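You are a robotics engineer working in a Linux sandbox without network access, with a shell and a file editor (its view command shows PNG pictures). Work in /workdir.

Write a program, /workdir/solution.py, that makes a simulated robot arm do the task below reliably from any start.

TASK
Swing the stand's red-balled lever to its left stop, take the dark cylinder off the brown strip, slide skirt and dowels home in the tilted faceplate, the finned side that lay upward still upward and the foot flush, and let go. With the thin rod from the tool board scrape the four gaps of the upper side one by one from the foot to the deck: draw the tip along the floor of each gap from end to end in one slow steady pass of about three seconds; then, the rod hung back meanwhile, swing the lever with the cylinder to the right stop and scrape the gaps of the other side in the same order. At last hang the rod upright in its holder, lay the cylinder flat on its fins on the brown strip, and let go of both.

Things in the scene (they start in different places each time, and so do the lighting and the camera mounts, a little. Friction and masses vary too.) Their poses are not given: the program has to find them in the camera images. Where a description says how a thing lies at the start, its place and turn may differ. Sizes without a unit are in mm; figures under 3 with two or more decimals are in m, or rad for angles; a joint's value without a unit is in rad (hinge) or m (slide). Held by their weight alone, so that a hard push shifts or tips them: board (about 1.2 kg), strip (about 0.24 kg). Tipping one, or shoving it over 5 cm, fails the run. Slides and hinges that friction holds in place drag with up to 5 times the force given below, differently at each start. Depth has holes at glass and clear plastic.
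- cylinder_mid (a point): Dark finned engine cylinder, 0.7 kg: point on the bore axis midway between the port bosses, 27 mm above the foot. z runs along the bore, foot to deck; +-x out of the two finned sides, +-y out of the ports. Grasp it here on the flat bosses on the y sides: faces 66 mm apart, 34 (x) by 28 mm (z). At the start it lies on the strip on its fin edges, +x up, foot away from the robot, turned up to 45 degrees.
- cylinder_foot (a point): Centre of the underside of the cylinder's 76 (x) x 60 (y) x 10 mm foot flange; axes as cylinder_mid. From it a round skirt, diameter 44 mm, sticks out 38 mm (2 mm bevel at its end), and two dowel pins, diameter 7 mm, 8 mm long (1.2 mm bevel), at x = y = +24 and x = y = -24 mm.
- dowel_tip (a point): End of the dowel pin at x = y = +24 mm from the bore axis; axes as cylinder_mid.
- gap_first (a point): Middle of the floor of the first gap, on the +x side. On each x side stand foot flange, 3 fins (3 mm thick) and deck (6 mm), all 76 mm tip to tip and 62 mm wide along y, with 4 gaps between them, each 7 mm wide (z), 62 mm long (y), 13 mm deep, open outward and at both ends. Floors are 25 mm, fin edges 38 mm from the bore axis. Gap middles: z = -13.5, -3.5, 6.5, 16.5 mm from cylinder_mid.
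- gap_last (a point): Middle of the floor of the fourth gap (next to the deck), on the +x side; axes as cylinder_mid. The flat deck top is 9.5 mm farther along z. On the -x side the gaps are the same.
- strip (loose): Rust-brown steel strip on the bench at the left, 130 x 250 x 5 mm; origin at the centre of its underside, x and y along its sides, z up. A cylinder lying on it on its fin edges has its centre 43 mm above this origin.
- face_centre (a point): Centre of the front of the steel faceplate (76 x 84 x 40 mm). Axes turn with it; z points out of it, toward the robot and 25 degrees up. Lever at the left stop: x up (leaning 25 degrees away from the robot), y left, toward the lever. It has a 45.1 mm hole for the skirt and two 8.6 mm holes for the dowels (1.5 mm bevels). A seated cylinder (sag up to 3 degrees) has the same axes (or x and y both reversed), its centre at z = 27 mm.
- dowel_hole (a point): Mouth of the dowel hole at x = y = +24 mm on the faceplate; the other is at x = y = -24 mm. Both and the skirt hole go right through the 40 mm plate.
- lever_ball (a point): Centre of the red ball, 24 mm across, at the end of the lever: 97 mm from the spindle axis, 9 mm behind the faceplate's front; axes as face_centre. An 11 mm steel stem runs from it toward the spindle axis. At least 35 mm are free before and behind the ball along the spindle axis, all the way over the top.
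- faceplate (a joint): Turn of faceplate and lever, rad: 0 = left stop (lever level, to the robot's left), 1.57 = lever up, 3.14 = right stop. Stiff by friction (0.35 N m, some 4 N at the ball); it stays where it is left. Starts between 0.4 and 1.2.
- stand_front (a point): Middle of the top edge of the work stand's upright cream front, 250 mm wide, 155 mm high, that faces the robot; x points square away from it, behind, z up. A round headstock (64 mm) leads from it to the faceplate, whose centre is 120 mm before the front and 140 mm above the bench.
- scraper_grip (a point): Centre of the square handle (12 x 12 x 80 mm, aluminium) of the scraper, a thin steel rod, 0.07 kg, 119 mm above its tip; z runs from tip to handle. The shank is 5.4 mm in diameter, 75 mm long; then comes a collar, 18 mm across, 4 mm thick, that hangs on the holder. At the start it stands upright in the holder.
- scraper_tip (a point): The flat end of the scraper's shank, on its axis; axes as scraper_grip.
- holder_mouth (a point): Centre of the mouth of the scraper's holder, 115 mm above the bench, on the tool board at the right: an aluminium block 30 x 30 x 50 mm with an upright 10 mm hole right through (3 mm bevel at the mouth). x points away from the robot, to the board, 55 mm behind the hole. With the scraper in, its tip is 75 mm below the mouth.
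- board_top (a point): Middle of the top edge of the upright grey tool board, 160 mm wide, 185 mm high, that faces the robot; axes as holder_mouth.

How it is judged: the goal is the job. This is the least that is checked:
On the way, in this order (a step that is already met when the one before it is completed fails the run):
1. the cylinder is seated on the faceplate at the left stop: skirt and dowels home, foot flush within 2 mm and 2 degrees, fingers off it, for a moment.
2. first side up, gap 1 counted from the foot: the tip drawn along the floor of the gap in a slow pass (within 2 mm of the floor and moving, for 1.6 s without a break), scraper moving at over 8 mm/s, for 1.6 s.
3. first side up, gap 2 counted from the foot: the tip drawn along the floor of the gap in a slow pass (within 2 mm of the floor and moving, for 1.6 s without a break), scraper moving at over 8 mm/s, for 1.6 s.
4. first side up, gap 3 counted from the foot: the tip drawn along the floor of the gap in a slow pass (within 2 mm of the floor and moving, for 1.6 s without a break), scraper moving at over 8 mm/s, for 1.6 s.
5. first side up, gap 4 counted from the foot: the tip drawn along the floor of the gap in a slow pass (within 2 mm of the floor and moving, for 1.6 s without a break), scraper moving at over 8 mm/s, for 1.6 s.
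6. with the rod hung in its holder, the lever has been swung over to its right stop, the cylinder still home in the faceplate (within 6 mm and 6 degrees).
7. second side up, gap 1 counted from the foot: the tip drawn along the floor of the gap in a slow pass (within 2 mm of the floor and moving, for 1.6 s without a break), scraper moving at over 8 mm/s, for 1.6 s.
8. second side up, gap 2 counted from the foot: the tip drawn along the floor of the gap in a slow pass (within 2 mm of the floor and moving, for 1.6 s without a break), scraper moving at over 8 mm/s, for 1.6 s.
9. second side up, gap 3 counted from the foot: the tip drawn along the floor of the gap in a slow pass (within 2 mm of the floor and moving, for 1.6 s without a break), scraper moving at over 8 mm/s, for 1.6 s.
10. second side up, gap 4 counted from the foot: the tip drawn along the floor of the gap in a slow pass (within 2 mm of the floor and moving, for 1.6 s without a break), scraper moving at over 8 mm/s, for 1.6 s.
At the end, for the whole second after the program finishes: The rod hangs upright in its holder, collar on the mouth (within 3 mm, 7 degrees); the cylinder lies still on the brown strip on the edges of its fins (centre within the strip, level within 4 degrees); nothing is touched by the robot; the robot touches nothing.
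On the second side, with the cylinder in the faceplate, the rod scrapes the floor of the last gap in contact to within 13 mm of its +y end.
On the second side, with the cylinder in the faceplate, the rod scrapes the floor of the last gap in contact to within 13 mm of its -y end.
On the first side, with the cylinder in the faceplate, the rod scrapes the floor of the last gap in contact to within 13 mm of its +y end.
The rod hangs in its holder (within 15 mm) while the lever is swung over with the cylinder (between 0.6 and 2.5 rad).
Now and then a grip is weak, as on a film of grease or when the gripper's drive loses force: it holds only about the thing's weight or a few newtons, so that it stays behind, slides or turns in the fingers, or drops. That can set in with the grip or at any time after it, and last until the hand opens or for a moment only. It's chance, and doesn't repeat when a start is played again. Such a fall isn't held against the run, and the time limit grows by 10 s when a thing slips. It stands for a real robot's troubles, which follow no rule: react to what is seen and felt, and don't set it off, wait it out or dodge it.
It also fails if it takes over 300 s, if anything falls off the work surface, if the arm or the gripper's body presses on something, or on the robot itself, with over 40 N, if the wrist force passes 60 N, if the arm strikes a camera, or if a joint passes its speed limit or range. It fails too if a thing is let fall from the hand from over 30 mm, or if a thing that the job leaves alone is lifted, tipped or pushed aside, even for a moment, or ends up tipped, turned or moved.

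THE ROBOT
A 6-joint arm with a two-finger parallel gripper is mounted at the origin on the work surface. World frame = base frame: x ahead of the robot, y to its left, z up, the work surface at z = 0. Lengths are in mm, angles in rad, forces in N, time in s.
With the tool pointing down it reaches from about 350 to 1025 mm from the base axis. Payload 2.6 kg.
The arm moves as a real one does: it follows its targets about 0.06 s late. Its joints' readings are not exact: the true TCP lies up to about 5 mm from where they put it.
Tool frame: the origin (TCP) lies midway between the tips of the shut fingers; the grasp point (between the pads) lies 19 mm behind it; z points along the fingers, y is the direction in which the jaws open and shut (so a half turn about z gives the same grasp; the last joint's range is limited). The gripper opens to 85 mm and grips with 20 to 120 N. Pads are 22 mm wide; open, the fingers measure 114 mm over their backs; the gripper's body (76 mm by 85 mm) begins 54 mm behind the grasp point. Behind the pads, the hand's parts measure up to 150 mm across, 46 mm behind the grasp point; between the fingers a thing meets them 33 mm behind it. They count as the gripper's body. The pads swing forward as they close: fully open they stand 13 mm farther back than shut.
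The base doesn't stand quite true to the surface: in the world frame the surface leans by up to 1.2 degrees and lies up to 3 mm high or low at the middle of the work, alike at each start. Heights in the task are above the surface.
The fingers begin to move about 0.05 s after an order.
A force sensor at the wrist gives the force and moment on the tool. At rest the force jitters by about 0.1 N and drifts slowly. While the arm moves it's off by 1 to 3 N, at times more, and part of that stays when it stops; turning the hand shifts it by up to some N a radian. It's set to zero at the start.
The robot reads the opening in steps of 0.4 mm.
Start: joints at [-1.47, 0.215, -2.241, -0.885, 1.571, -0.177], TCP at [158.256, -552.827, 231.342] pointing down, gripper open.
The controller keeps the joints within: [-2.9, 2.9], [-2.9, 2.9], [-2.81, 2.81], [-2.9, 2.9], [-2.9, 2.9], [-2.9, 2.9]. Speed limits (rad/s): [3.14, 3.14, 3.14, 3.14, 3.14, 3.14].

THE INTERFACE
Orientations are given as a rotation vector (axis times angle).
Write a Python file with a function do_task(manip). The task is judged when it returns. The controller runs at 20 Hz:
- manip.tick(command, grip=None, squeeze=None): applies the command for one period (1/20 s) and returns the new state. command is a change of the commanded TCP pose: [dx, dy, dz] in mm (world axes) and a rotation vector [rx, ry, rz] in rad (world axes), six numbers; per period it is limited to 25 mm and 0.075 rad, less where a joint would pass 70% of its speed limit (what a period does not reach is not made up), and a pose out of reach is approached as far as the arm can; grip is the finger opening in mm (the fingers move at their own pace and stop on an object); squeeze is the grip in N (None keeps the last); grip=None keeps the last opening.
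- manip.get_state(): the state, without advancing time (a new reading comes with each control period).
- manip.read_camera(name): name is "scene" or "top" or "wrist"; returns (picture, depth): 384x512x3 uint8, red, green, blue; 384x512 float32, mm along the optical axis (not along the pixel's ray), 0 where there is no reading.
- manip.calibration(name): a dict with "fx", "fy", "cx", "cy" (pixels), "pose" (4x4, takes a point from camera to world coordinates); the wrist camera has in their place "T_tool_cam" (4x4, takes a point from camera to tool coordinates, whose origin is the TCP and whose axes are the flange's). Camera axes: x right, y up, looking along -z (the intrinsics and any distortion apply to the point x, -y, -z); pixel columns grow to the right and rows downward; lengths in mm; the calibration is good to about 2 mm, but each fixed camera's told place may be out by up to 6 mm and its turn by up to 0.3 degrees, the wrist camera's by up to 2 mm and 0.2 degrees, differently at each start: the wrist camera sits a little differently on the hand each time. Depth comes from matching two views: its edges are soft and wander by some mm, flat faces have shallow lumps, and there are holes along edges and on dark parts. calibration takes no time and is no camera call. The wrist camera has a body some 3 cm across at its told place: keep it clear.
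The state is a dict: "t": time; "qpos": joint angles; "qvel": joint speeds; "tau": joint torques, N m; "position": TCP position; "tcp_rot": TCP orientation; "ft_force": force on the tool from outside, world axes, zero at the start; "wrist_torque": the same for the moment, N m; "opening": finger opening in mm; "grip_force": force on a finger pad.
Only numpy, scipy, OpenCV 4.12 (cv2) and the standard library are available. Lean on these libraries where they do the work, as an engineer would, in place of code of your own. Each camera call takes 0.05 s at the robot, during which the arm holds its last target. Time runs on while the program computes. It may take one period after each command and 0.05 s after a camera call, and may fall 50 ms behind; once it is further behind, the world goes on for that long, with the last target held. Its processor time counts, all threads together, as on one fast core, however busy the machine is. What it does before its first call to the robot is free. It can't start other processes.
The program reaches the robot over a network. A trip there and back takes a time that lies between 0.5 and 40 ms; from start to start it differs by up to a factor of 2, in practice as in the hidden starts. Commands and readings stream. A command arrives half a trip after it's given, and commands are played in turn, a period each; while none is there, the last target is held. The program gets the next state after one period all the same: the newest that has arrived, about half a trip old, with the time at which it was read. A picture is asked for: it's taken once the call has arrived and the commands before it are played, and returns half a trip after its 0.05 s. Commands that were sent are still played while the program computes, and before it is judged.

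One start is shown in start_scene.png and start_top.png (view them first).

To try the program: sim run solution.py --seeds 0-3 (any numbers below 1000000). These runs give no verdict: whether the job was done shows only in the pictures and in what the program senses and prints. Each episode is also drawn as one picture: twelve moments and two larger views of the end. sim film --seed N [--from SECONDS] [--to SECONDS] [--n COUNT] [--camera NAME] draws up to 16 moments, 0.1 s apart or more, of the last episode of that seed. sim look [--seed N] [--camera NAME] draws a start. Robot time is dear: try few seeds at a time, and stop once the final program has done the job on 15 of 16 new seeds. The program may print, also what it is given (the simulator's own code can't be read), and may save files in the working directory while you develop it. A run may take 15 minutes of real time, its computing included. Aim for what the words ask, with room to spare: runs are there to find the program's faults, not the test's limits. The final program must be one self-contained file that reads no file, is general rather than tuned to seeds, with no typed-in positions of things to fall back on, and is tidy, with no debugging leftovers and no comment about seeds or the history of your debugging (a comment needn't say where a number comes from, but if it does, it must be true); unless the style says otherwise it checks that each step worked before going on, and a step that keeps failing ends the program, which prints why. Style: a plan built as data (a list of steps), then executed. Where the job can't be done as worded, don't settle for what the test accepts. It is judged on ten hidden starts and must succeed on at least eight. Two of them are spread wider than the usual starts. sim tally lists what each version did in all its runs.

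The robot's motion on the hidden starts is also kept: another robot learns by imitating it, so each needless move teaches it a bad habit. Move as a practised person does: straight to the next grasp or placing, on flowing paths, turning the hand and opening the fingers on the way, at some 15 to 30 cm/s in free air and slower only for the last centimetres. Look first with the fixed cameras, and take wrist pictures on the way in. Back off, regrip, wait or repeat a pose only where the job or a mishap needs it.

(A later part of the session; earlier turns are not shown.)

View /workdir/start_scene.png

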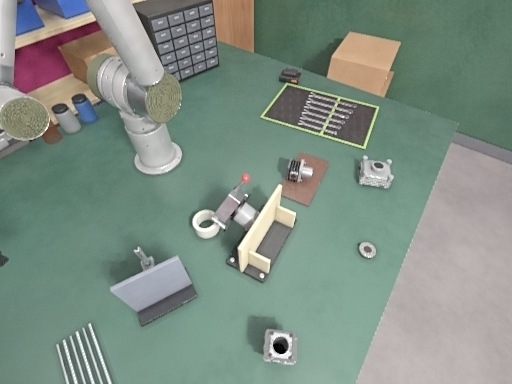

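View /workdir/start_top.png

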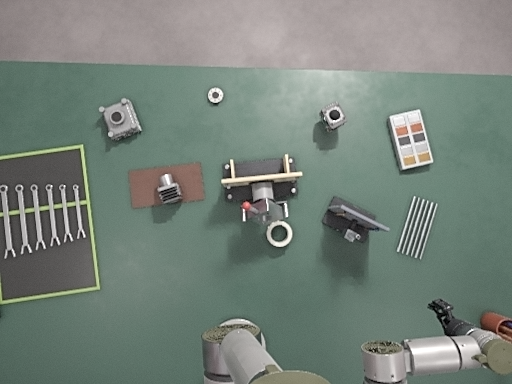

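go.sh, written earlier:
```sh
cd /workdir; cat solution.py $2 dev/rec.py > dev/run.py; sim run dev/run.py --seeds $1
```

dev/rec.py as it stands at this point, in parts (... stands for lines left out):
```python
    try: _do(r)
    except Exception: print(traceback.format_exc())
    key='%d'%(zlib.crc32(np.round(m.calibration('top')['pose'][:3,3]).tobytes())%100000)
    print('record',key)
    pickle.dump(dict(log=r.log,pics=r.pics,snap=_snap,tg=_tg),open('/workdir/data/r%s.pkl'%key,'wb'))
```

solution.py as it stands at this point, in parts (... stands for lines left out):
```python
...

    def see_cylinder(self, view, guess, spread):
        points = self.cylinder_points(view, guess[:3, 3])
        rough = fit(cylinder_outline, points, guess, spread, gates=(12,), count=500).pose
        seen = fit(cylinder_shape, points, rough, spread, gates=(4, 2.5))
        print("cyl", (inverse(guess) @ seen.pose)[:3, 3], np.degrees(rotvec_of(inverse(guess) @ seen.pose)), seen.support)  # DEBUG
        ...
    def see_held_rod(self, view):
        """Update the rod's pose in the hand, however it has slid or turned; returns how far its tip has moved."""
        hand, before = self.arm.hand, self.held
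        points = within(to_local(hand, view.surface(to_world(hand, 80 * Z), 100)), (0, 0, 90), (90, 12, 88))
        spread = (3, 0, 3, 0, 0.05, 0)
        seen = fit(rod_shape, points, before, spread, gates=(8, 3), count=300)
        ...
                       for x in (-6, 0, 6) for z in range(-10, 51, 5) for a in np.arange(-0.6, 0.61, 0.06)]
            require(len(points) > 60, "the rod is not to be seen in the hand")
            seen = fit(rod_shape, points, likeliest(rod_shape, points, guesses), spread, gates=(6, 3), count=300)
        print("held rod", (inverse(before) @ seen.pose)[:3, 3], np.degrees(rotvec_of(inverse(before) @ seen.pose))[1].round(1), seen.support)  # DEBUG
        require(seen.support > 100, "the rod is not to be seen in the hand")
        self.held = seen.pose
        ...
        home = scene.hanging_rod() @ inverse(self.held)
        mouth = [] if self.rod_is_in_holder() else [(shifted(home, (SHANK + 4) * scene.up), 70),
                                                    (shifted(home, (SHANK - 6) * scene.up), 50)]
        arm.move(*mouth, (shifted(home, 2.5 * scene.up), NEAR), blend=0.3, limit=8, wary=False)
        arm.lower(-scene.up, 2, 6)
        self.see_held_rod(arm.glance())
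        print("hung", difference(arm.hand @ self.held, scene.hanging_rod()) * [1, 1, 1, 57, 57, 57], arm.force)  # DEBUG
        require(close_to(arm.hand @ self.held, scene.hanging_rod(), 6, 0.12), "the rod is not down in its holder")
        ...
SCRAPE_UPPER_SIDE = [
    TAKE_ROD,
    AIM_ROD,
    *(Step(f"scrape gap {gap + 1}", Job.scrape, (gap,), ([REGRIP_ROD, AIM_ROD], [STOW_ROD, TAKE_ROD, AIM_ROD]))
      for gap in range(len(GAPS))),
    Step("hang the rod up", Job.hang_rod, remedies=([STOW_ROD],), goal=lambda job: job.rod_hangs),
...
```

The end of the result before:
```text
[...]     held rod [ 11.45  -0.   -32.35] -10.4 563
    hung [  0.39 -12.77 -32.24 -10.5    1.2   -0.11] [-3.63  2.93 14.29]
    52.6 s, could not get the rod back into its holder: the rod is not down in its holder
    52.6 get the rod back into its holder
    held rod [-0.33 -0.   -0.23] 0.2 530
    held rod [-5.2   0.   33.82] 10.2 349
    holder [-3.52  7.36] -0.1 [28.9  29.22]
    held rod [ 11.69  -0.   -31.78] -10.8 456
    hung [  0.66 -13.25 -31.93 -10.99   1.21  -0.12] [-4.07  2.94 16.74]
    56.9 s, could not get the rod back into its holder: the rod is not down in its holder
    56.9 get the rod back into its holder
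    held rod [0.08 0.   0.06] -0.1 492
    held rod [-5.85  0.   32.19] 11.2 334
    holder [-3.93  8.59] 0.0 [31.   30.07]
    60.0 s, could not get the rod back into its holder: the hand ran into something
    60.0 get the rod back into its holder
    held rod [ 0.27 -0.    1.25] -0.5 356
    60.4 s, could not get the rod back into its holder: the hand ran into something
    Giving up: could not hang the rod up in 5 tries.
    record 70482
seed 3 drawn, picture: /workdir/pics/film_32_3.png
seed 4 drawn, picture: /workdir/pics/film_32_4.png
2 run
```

```bash
cd /workdir; cat > dev/ed.py <<'E'
s=open('/workdir/solution.py').read()
def rep(a,b):
    global s
    assert s.count(a)==1,(s.count(a),a)
    s=s.replace(a,b)
def between(a,b,new):
    global s
    i=s.index(a); j=s.index(b,i); s=s[:i]+new+s[j:]
def save(): open('/workdir/solution.py','w').write(s)
E
cd dev; python3 - <<'E'
from ed import *
between("        points = within(to_local(hand, view.surface(to_world(hand, 80 * Z)","        print(\"held rod\"",'''        P = view.surface(to_world(hand, 80 * Z), 100)
        P = P[box(to_local(self.scene.holder, P), (35, 0, -55), (60, 80, 55)) > 1.5]
        P = P[box(to_local(self.scene.face, P), (0, 0, 10), (38, 42, 50)) > 3]
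        points = within(to_local(hand, P), (0, 0, 90), (90, 12, 88))
        require(len(points) > 60, "the rod is not to be seen in the hand")
        spread = (3, 0, 3, 0, 0.05, 0)
        seen = fit(rod_shape, points, before, spread, gates=(6, 3), count=300)
        if seen.support < 0.75 * len(points) or not close_to(seen.pose, before, 3, 0.04):
            guesses = [pose((x, 0, -19), a * Y) @ pose((19 + z) * Z) @ inverse(ROD_GRASP)
                       for x in (-6, 0, 6) for z in range(-28, 33, 5) for a in np.arange(-0.6, 0.61, 0.075)]
            other = fit(rod_shape, points, likeliest(rod_shape, points, guesses), spread, gates=(6, 3), count=300)
            seen = max(seen, other, key=lambda f: f.support)
''')
rep("[1].round(1), seen.support)  # DEBUG","[1].round(1), seen.support, len(points))  # DEBUG")
rep('''(shifted(home, 2.5 * scene.up), NEAR), blend=0.3, limit=8, wary=False)
        arm.lower(-scene.up, 2, 6)
''','''(shifted(home, 10 * scene.up), NEAR), (shifted(home, 1.5 * scene.up), 40),
                 blend=0.3, limit=8, wary=False)
''')
rep("gates=(12,), count=500","gates=(15, 8), count=400")
save()
E
python3 - <<'E'
r=open('rec.py').read()
r=r.replace("    print('record',key)","    F=[(np.linalg.norm(l[2]['ft_force']),l[2]['t']) for l in r.log]; print('record',key,'peak %.0f at %.1f'%max(F), 'q3min %.2f q6 %.2f %.2f'%(min(l[2]['qpos'][2] for l in r.log),min(l[2]['qpos'][5] for l in r.log),max(l[2]['qpos'][5] for l in r.log)))")
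open('rec.py','w').write(r)
E
bash go.sh 4-7 > out.txt; grep -v "scrape gap" out.txt
```

```text
seed 4: ran (98.66 s, 1.54 s of it while the program computed)
  peaks (forces smoothed over 0.04 s; joint_speed as a share of its limit): {'wrist_N': 27.69, 'joint_speed': 0.36}
  printed:
    0.0 survey the bench
    0.0 approach the stand
    stand [-0.31  0.2   0.31] [50.69] 24857
    3.5 swing the lever to its left stop
    lever [-7.1  18.52  8.65  0.37]
    7.9 grasp the cylinder
    cyl [-0.08 -0.89  6.62] [-1.61  0.   -0.  ] 7185
    12.5 carry the cylinder to the faceplate
    cyl [ 0.46  0.51 -0.61] [0.02 0.54 0.12] 18332
    stand [ 0.65 -0.99 -0.26] [-0.02] 30432
    sides 0.53
    15.5 seat the cylinder
    seated [-0.24  1.04  1.  ] [ 6.83  1.32 13.09]
    fins 1.3 0.58 [-0.06  1.98  0.1 ] [0.13 0.04 0.06]
    home? 1.09
    17.5 take the rod
    holder [-1.66 -3.99] 1.9 [27.8  28.48]
    rod [-1.55 -0.89  0.  ] -29.7 373
    22.1 bring the rod to the gaps
    held rod [-0.82  0.    0.27] 0.4 360 361
    shank -0.3
    fins 2.2 0.9 [-1.9   1.94  1.54] [ 0.04 -1.23 -0.09]
    gaps 0.2 0.84 -2.2
    gap 0 [24.77 27.4  -0.33] [ 24.5  -29.3    0.26] F [5.81 1.04 0.95] 3.2 6.7
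    held rod [-0.05 -0.    0.4 ] 0.1 342 342
    gap 1 [ 24.81 -28.45  -0.79] [24.33 30.24  0.04] F [ 5.6  -1.5   0.31] 4.7 6.6
    held rod [-0.04  0.    0.15] 0.0 344 345
    gap 2 [24.59 27.32 -0.68] [ 24.24 -29.3    0.62] F [5.88 1.97 1.43] 2.3 8.0
    held rod [0.12 0.   0.2 ] -0.3 345 345
    gap 3 [ 24.54 -28.55  -0.72] [24.18 30.81  0.98] F [ 6.33 -1.81  1.5 ] 4.6 9.9
    held rod [0.28 0.   0.52] -0.5 329 330
    43.6 hang the rod up
    held rod [ 0.24 -0.    0.88] -0.4 332 339
    holder [-0.05  0.7 ] 0.0 [27.29 28.25]
    held rod [-0.11  0.   -0.87] 0.0 466 905
    hung [ 1.09  1.29  0.76  0.02 -0.02  0.22] [ 0.47  0.35 -0.13]
    48.2 swing the lever to its right stop
    lever [ -6.9   14.85   8.43 180.39]
    55.7 take the rod
    holder [-0.13 -0.32] 0.2 [27.19 27.77]
    rod [-1.44  2.41  0.  ] 7.6 441
    59.7 bring the rod to the gaps
    held rod [ 0.65 -0.    1.03] 0.3 324 324
    shank -0.3
    fins 0.9 0.88 [-1.2   1.91  0.71] [ 0.01 -0.34 -0.77]
    gaps 0.4 0.86 -1.2
    gap 0 [25.24 27.42 -0.44] [ 25.36 -29.02  -0.14] F [6.59 2.22 0.93] 3.6 8.1
    held rod [ 0.2   0.   -0.25] -0.4 342 342
    gap 1 [ 25.03 -28.39  -0.76] [23.89 29.78  0.59] F [ 7.09 -1.96  1.65] 4.4 10.4
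    held rod [ 0.18  0.   -0.95] -0.3 347 354
    gap 2 [24.17 27.36 -0.44] [ 24.14 -28.61   0.71] F [6.28 2.56 1.77] 4.8 7.2
    held rod [ 0.15  0.   -0.16] -0.3 360 360
    gap 3 [ 25.39 -28.27  -0.4 ] [23.46 28.51  1.32] F [ 6.86 -2.18  2.69] 5.0 10.3
    held rod [ 0.04  0.   -0.7 ] -0.2 345 345
    81.3 hang the rod up
    held rod [ 0.11  0.   -0.57] -0.2 344 350
    holder [-0.03  0.34] -0.1 [27.62 27.8 ]
    held rod [-0.04  0.    0.18] 0.2 504 927
    hung [ 1.13  1.14  1.88  0.18 -0.06  0.2 ] [-0.01  0.08  0.4 ]
    85.8 grasp the cylinder
    fins 1.8 0.75 [-1.3   1.34  1.02] [-0.09 -2.37 -0.33]
    91.6 draw the cylinder out
    92.3 lay the cylinder on the strip
    cyl [-1.86  0.32  0.34] [-0.6   0.6   0.02] 18189
    cyl [-1.2   0.58 -0.21] [-0.45  0.43  0.19] 6671
    Done after 97.1 s.
    record 70482 peak 27 at 7.6 q3min -2.56 q6 -0.18 1.72
seed 5: ran (108.15 s, 2.27 s of it while the program computed)
  peaks (forces smoothed over 0.04 s; joint_speed as a share of its limit): {'wrist_N': 21.43, 'joint_speed': 0.43}
  printed:
    0.0 survey the bench
    0.0 approach the stand
    stand [-3.85  1.95  1.76] [25.88] 26682
    3.7 swing the lever to its left stop
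    lever [-5.03 13.52  6.42  0.87]
    7.6 grasp the cylinder
    cyl [ 0.51 -5.82  1.64] [-0.33  0.   -0.  ] 7096
    12.1 carry the cylinder to the faceplate
    cyl [ 0.33  0.29 -0.24] [-0.06  0.45  0.  ] 17930
    stand [ 0.69 -0.05 -0.43] [0.28] 29631
    sides 0.55
    15.2 seat the cylinder
    seated [-1.22  0.01  1.  ] [ 1.71 -0.43  9.75]
    fins 1.4 0.67 [-0.02  1.87 -0.05] [ 0.11 -0.31  0.01]
    home? -0.11
    17.3 take the rod
    holder [ 2.92 -5.71] 1.0 [27.98 27.32]
    rod [-1.61 -0.38  0.  ] -43.5 270
    22.1 bring the rod to the gaps
    held rod [-0.22  0.   -0.21] -0.3 322 324
    shank 0.4
    fins 3.0 0.88 [-2.22  0.34  2.16] [ 0.56 -1.71 -0.49]
    gaps -0.2 0.88 -1.6
    gap 0 [24.67 27.43 -0.36] [ 24.4  -29.21   0.04] F [6.78 1.15 0.09] 5.7 7.7
    held rod [0.22 0.   0.2 ] -0.3 349 349
    gap 1 [ 24.6  -28.33  -0.8 ] [24.38 28.03 -0.86] F [ 7.98 -1.4   0.61] 5.8 12.4
    held rod [ 0.17  0.   -0.01] -0.5 350 350
    gap 2 [24.67 27.36 -0.65] [ 24.58 -28.94  -0.37] F [6.62 1.76 0.63] 6.0 7.5
    held rod [0.21 0.   0.39] -0.5 335 335
    gap 3 [ 24.93 -28.26  -0.62] [24.46 29.31 -0.58] F [ 7.45 -1.55  0.65] 3.3 12.7
    held rod [0.16 0.   0.26] -0.5 305 306
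    43.5 hang the rod up
    held rod [0.44 0.   0.05] -0.7 307 370
    holder [-0.19  0.42] -0.3 [28.27 27.79]
    held rod [-0.28  0.    0.04] 0.5 499 761
    hung [ 0.22 -0.01  1.66  0.45 -0.06  0.08] [-0.17  0.95 -0.1 ]
    47.7 swing the lever to its right stop
    lever [ -7.72  14.89   7.31 180.62]
    54.7 take the rod
    holder [-0.04  0.1 ] 0.4 [28.01 28.09]
    rod [-0.58 -1.42  0.  ] -5.6 410
    58.4 bring the rod to the gaps
    58.7 s, could not bring the rod to the gaps: the grip gave way
    58.7 get the rod back into its holder
    held rod [ 0.47  0.   -4.61] -0.7 516 833
    held rod [ 0.01  0.   -0.15] -0.4 491 681
    hung [-0.3  -1.17  1.49 -0.41  0.02 -0.18] [-0.32 -0.36 -0.85]
    59.9 take the rod
    holder [ 0.87 -0.19] 0.4 [28.25 28.27]
    rod [ 0.09  0.07 -0.  ] 0.8 432
    62.7 bring the rod to the gaps
    held rod [ 0.48 -0.   -0.01] -0.3 307 307
    shank 0.2
    fins 1.0 0.89 [-1.56  1.68  0.89] [ 0.27 -0.36 -0.79]
    gaps 0.2 0.86 -2.5
    gap 0 [24.85 27.45 -0.5 ] [ 24.7  -28.55  -0.19] F [6.45 1.21 1.03] 5.2 7.5
    held rod [-0.15  0.    0.26] 0.3 354 354
    gap 1 [ 24.64 -28.31  -0.49] [23.7  29.3   0.55] F [ 6.99 -1.46  1.88] 4.9 11.4
    held rod [ 0.33  0.   -0.04] -0.9 312 312
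    gap 2 [24.39 27.25 -0.56] [ 24.15 -27.65   0.46] F [6.31 2.08 1.8 ] 5.1 7.6
    held rod [-0.04  0.   -0.16] -0.3 347 348
    gap 3 [ 24.91 -28.45  -0.48] [23.67 29.1   1.06] F [ 5.5  -1.53  1.97] 1.4 7.2
    held rod [ 0.07  0.   -0.14] -0.1 322 324
    84.0 hang the rod up
    held rod [0.08 0.   0.  ] -0.4 313 368
    holder [-0.64 -0.67] -0.7 [28.25 28.47]
    held rod [ 0.2  -0.    0.14] -0.4 493 722
    hung [ 0.09 -0.75  1.74 -0.44  0.01  0.04] [-0.47 -0.17 -0.19]
    88.2 grasp the cylinder
    fins 1.9 0.78 [-1.41  1.68  1.09] [ 0.32 -2.06  0.23]
    94.2 draw the cylinder out
    94.4 s, could not draw the cylinder out: the grip gave way
    94.4 get the hand off the cylinder
    cyl [4.07 0.68 8.21] [-0.68  0.03  0.24] 7322
    94.9 grasp the cylinder
    96.2 s, could not grasp the cylinder: the cylinder's fins are not to be seen
    96.2 get the hand off the cylinder
    lump 3699 [579.7  -15.61 177.84] 1145 [564.68  -7.21 153.6 ] -4.597112164311786
    lump 582 [590.31 -95.8  138.72] 0 [564.01  -8.05 156.2 ] -4.459181654149256
    lump 506 [ 575.4  -182.66  188.84] 0 [564.01  -8.05 156.2 ] -4.459181654149256
    97.1 s, could not get the hand off the cylinder: the cylinder is not to be found on its fins
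    97.1 get the hand off the cylinder
    lump 4395 [576.48 -15.37 177.7 ] 1722 [563.26  -8.49 153.85] -4.310494076420626
    98.0 grasp the cylinder
    fins 1.8 0.78 [0.86 1.   0.91] [ 0.28  0.14 -0.94]
    101.3 draw the cylinder out
    102.1 lay the cylinder on the strip
    cyl [-1.28  0.52  0.31] [-0.29  0.6   0.1 ] 17852
    cyl [-0.65  0.23 -0.23] [0.13 0.34 0.06] 6744
    Done after 106.7 s.
    record 54055 peak 25 at 101.3 q3min -2.52 q6 -0.19 1.86
seed 6: ran (99.4 s, 1.31 s of it while the program computed)
  peaks (forces smoothed over 0.04 s; joint_speed as a share of its limit): {'wrist_N': 29.55, 'joint_speed': 0.46}
  printed:
    0.0 survey the bench
    0.0 approach the stand
    stand [-0.74  3.24  0.53] [68.13] 19597
    3.5 swing the lever to its left stop
    lever [-9.41 23.62 13.5  -0.47]
    7.8 grasp the cylinder
    cyl [-0.59 -1.29  3.31] [ 0.12 -0.   -0.  ] 7033
    11.9 carry the cylinder to the faceplate
    cyl [ 0.15  0.48 -0.55] [-0.02  0.55  0.01] 19264
    stand [ 0.02 -1.88 -0.79] [-0.06] 29532
    sides 0.89
    14.7 seat the cylinder
    seated [-0.96  0.14  1.  ] [2.01 0.28 8.53]
    fins 1.5 0.68 [ 0.06  1.55 -0.03] [0.13 0.   0.04]
    home? 0.04
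    16.7 take the rod
    holder [-0.05 -7.86] 0.4 [28.   27.92]
    rod [-1.83  0.55  0.  ] -58.4 250
    21.4 bring the rod to the gaps
    held rod [ 0.49 -0.   -0.22] -0.5 335 335
    shank 0.2
    fins 1.5 0.89 [-1.03  1.78  0.52] [ 0.18 -1.68  0.2 ]
    gaps 0.4 0.88 -2.2
    gap 0 [24.32 27.89 -0.32] [ 23.94 -29.55   0.17] F [6.23 1.12 0.07] 2.9 7.4
    held rod [ 0.25  0.   -0.15] -0.4 339 339
    gap 1 [ 24.48 -28.4   -0.7 ] [24.43 29.17 -0.32] F [ 7.94 -1.56  1.52] 6.1 11.1
    held rod [ 0.26  0.   -0.08] -0.4 344 344
    gap 2 [24.8  27.34 -0.67] [ 24.58 -29.59  -0.17] F [6.25 1.45 0.45] 3.9 7.5
    held rod [ 0.42  0.   -0.3 ] -0.8 352 355
    gap 3 [ 24.69 -28.34  -0.46] [24.38 30.9   0.18] F [ 8.04 -1.8   1.11] 4.3 12.0
    held rod [ 0.3   0.   -0.25] -0.6 341 341
    42.5 hang the rod up
    held rod [ 0.31  0.   -0.39] -0.4 345 621
    holder [-0.09  0.15] -0.3 [27.53 28.12]
    held rod [-0.22  0.   -0.04] 0.2 478 636
    hung [ 0.23 -0.23  1.53  0.19 -0.03  0.06] [-0.18  0.55  0.26]
    46.5 swing the lever to its right stop
    lever [-11.39  23.68  15.01 179.3 ]
    53.1 take the rod
    holder [-0.14  0.59] 0.5 [28.17 29.07]
    rod [0.03 0.73 0.  ] -1.6 424
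    56.8 bring the rod to the gaps
    held rod [ 0.54  0.   -0.02] -0.2 310 310
    shank 1.1
    fins -0.2 0.89 [-0.59  1.63 -0.43] [-0.03 -0.49 -0.  ]
    gaps 0.4 0.87 -2.2
    gap 0 [24.23 27.01 -0.58] [ 23.65 -29.21   0.08] F [6.51 1.44 1.16] 5.0 7.3
    64.1 regrip the rod
    held rod [ 0.23  0.   -1.99] -0.6 357 357
    64.2 bring the rod to the gaps
    held rod [-0.09  0.   -0.98] 0.3 342 342
    shank -1.0
    fins 2.1 0.88 [-1.73  2.34  1.32] [ 0.11 -1.92 -0.42]
    gaps 0.1 0.88 -2.3
    gap 0 [23.82 27.39 -0.69] [ 24.27 -29.55   0.24] F [6.82 1.66 0.33] 5.2 7.8
    held rod [0.21 0.   0.39] -0.3 352 352
    gap 1 [ 25.28 -28.24  -0.62] [24.51 29.75 -0.18] F [ 7.78 -1.66  0.65] 5.1 11.2
    held rod [ 0.29  0.   -0.14] -0.4 335 335
    gap 2 [24.22 27.27 -0.76] [ 24.59 -29.18  -0.48] F [ 6.54  1.05 -0.  ] 3.4 8.0
    held rod [0.13 0.   0.38] -0.1 358 358
    gap 3 [ 25.3  -28.23  -0.61] [24.45 29.2  -0.52] F [ 8.31 -1.47  0.87] 5.5 12.6
    held rod [0.27 0.   0.04] -0.7 353 356
    84.4 hang the rod up
    held rod [0.59 0.   0.04] -1.1 352 623
    holder [ 0.46 -0.4 ] -0.4 [27.81 27.98]
    held rod [-0.6   0.   -0.25] 1.2 474 631
    hung [ 0.1  -0.17  1.3   1.22 -0.08  0.05] [ 0.43  0.12 -0.47]
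    88.4 grasp the cylinder
    fins 1.4 0.79 [-0.74  0.94  0.42] [-0.11 -1.61  0.12]
    93.2 draw the cylinder out
    93.9 lay the cylinder on the strip
    cyl [-2.43  0.62  1.22] [-0.15  0.53 -0.1 ] 18652
    cyl [-1.57  0.56  1.16] [ 0.3   0.09 -0.25] 6172
    Done after 97.9 s.
    record 60651 peak 31 at 53.0 q3min -2.62 q6 -0.18 1.70
seed 7: ran (100.11 s, 1.7 s of it while the program computed)
  peaks (forces smoothed over 0.04 s; joint_speed as a share of its limit): {'wrist_N': 27.79, 'joint_speed': 0.37}
  printed:
    0.0 survey the bench
    0.0 approach the stand
    stand [-3.12  2.44  0.69] [36.68] 27885
    3.6 swing the lever to its left stop
    lever [-2.82 13.33  7.3   0.34]
    7.1 grasp the cylinder
    cyl [-0.73 -5.53  1.53] [-0.88  0.    0.  ] 7083
    11.4 carry the cylinder to the faceplate
    cyl [ 0.3   0.28 -1.06] [-0.1   0.56  0.17] 19139
    stand [ 0.67 -1.97 -0.3 ] [-0.11] 29723
    sides 1.01
    14.6 seat the cylinder
    seated [-1.25  0.12  1.  ] [ 6.14  0.19 14.58]
    fins 1.5 0.67 [-0.02  1.23  0.17] [-0.01  0.15 -0.14]
    home? 0.22
    16.6 take the rod
    holder [-1.21 -4.04] 2.2 [27.83 28.09]
    rod [-2.01 -0.14  0.  ] -42.1 272
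    21.2 bring the rod to the gaps
    21.6 s, could not bring the rod to the gaps: the grip gave way
    21.6 get the rod back into its holder
    held rod [-0.85  0.   -6.94] 0.1 512 1352
    held rod [0.16 0.   0.92] -0.4 499 841
    hung [ 0.37  0.67  2.49 -0.38  0.03  0.03] [-0.31  0.25 -1.22]
    23.3 take the rod
    holder [-0.05  0.38] 0.3 [27.48 28.17]
    rod [-0.44  1.41  0.  ] 1.9 435
    26.0 bring the rod to the gaps
    held rod [ 0.62 -0.   -0.58] -0.9 328 328
    shank 0.0
    fins 1.1 0.89 [-1.43  1.88  0.7 ] [-0.03 -0.86 -0.47]
    gaps -0.2 0.78 -1.1
    gap 0 [23.92 28.07 -0.73] [ 24.23 -29.64   0.29] F [6.02 0.84 1.02] 2.8 7.6
    held rod [-0.43  0.    0.28] 0.5 332 333
    gap 1 [ 25.36 -28.27  -1.02] [24.58 28.61 -0.45] F [ 5.92 -1.66  1.1 ] 4.8 7.4
    held rod [-0.26  0.    0.58] 0.4 346 346
    gap 2 [23.95 27.85 -0.59] [ 24.11 -28.78   0.47] F [5.93 1.68 2.04] 4.0 7.1
    held rod [-0.15  0.    0.89] 0.1 358 358
    gap 3 [ 25.41 -28.36  -0.67] [24.07 29.26  0.74] F [ 5.7  -1.15  1.45] 3.0 9.2
    held rod [-0.19  0.    0.24] 0.3 338 339
    47.6 hang the rod up
    held rod [-0.04  0.    0.22] -0.0 345 346
    holder [-0.03  0.38] -0.5 [28.02 27.67]
    held rod [-0.21  0.    0.29] 0.4 502 899
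    hung [ 0.38  0.46  1.93  0.34 -0.05  0.04] [0.18 0.89 0.33]
    51.9 swing the lever to its right stop
    lever [ -6.12  14.14   8.03 179.61]
    58.9 take the rod
    holder [0.   0.24] 0.4 [27.84 28.58]
    rod [-0.92  1.19  0.  ] -1.8 435
    62.6 bring the rod to the gaps
    held rod [1.32 0.   0.11] -1.2 336 336
    shank -0.2
    fins -0.3 0.91 [-0.91  2.64 -0.47] [ 0.15 -0.38 -0.57]
    gaps 0.1 0.78 -2.8
    gap 0 [23.98 28.12 -0.47] [ 24.48 -29.74   0.2 ] F [6.02 1.13 0.73] 3.0 7.4
    held rod [-0.35  0.    0.7 ] 0.6 351 353
    gap 1 [ 25.19 -28.29  -0.84] [23.98 29.16  0.26] F [ 5.38 -1.31  1.63] 2.2 7.7
    held rod [-0.14  0.   -0.24] 0.5 348 348
    gap 2 [24.06 27.71 -0.36] [ 24.09 -28.76   0.65] F [6.23 1.27 1.96] 3.1 7.7
    held rod [0.03 0.   0.48] -0.0 347 349
    gap 3 [ 25.52 -28.41  -0.68] [23.3  29.62  2.44] F [ 5.61 -1.83  2.56] 2.8 8.0
    held rod [-0.26  0.   -0.01] 0.5 344 346
    83.9 hang the rod up
    held rod [-0.35  0.   -0.08] 0.7 343 345
    holder [-0.18 -0.25] -0.5 [27.48 28.31]
    held rod [-0.34  0.    0.32] 0.7 483 885
    hung [ 0.2   0.12  1.99  0.69 -0.08  0.  ] [ 0.42  0.14 -0.42]
    88.1 grasp the cylinder
    fins 2.1 0.7 [-0.95  1.21  1.08] [-0.06 -2.33  0.47]
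    93.2 draw the cylinder out
    93.9 lay the cylinder on the strip
    cyl [-2.81  0.09  0.2 ] [-0.26  0.48 -0.24] 19104
    cyl [-1.45  1.1  -0.66] [-0.54  0.09  0.1 ] 6678
    Done after 98.6 s.
    record 42009 peak 28 at 58.7 q3min -2.65 q6 -0.18 1.81
seed 4 drawn, picture: /workdir/pics/film_36_4.png
seed 5 drawn, picture: /workdir/pics/film_36_5.png
seed 6 drawn, picture: /workdir/pics/film_36_6.png
seed 7 drawn, picture: /workdir/pics/film_36_7.png
4 run
```

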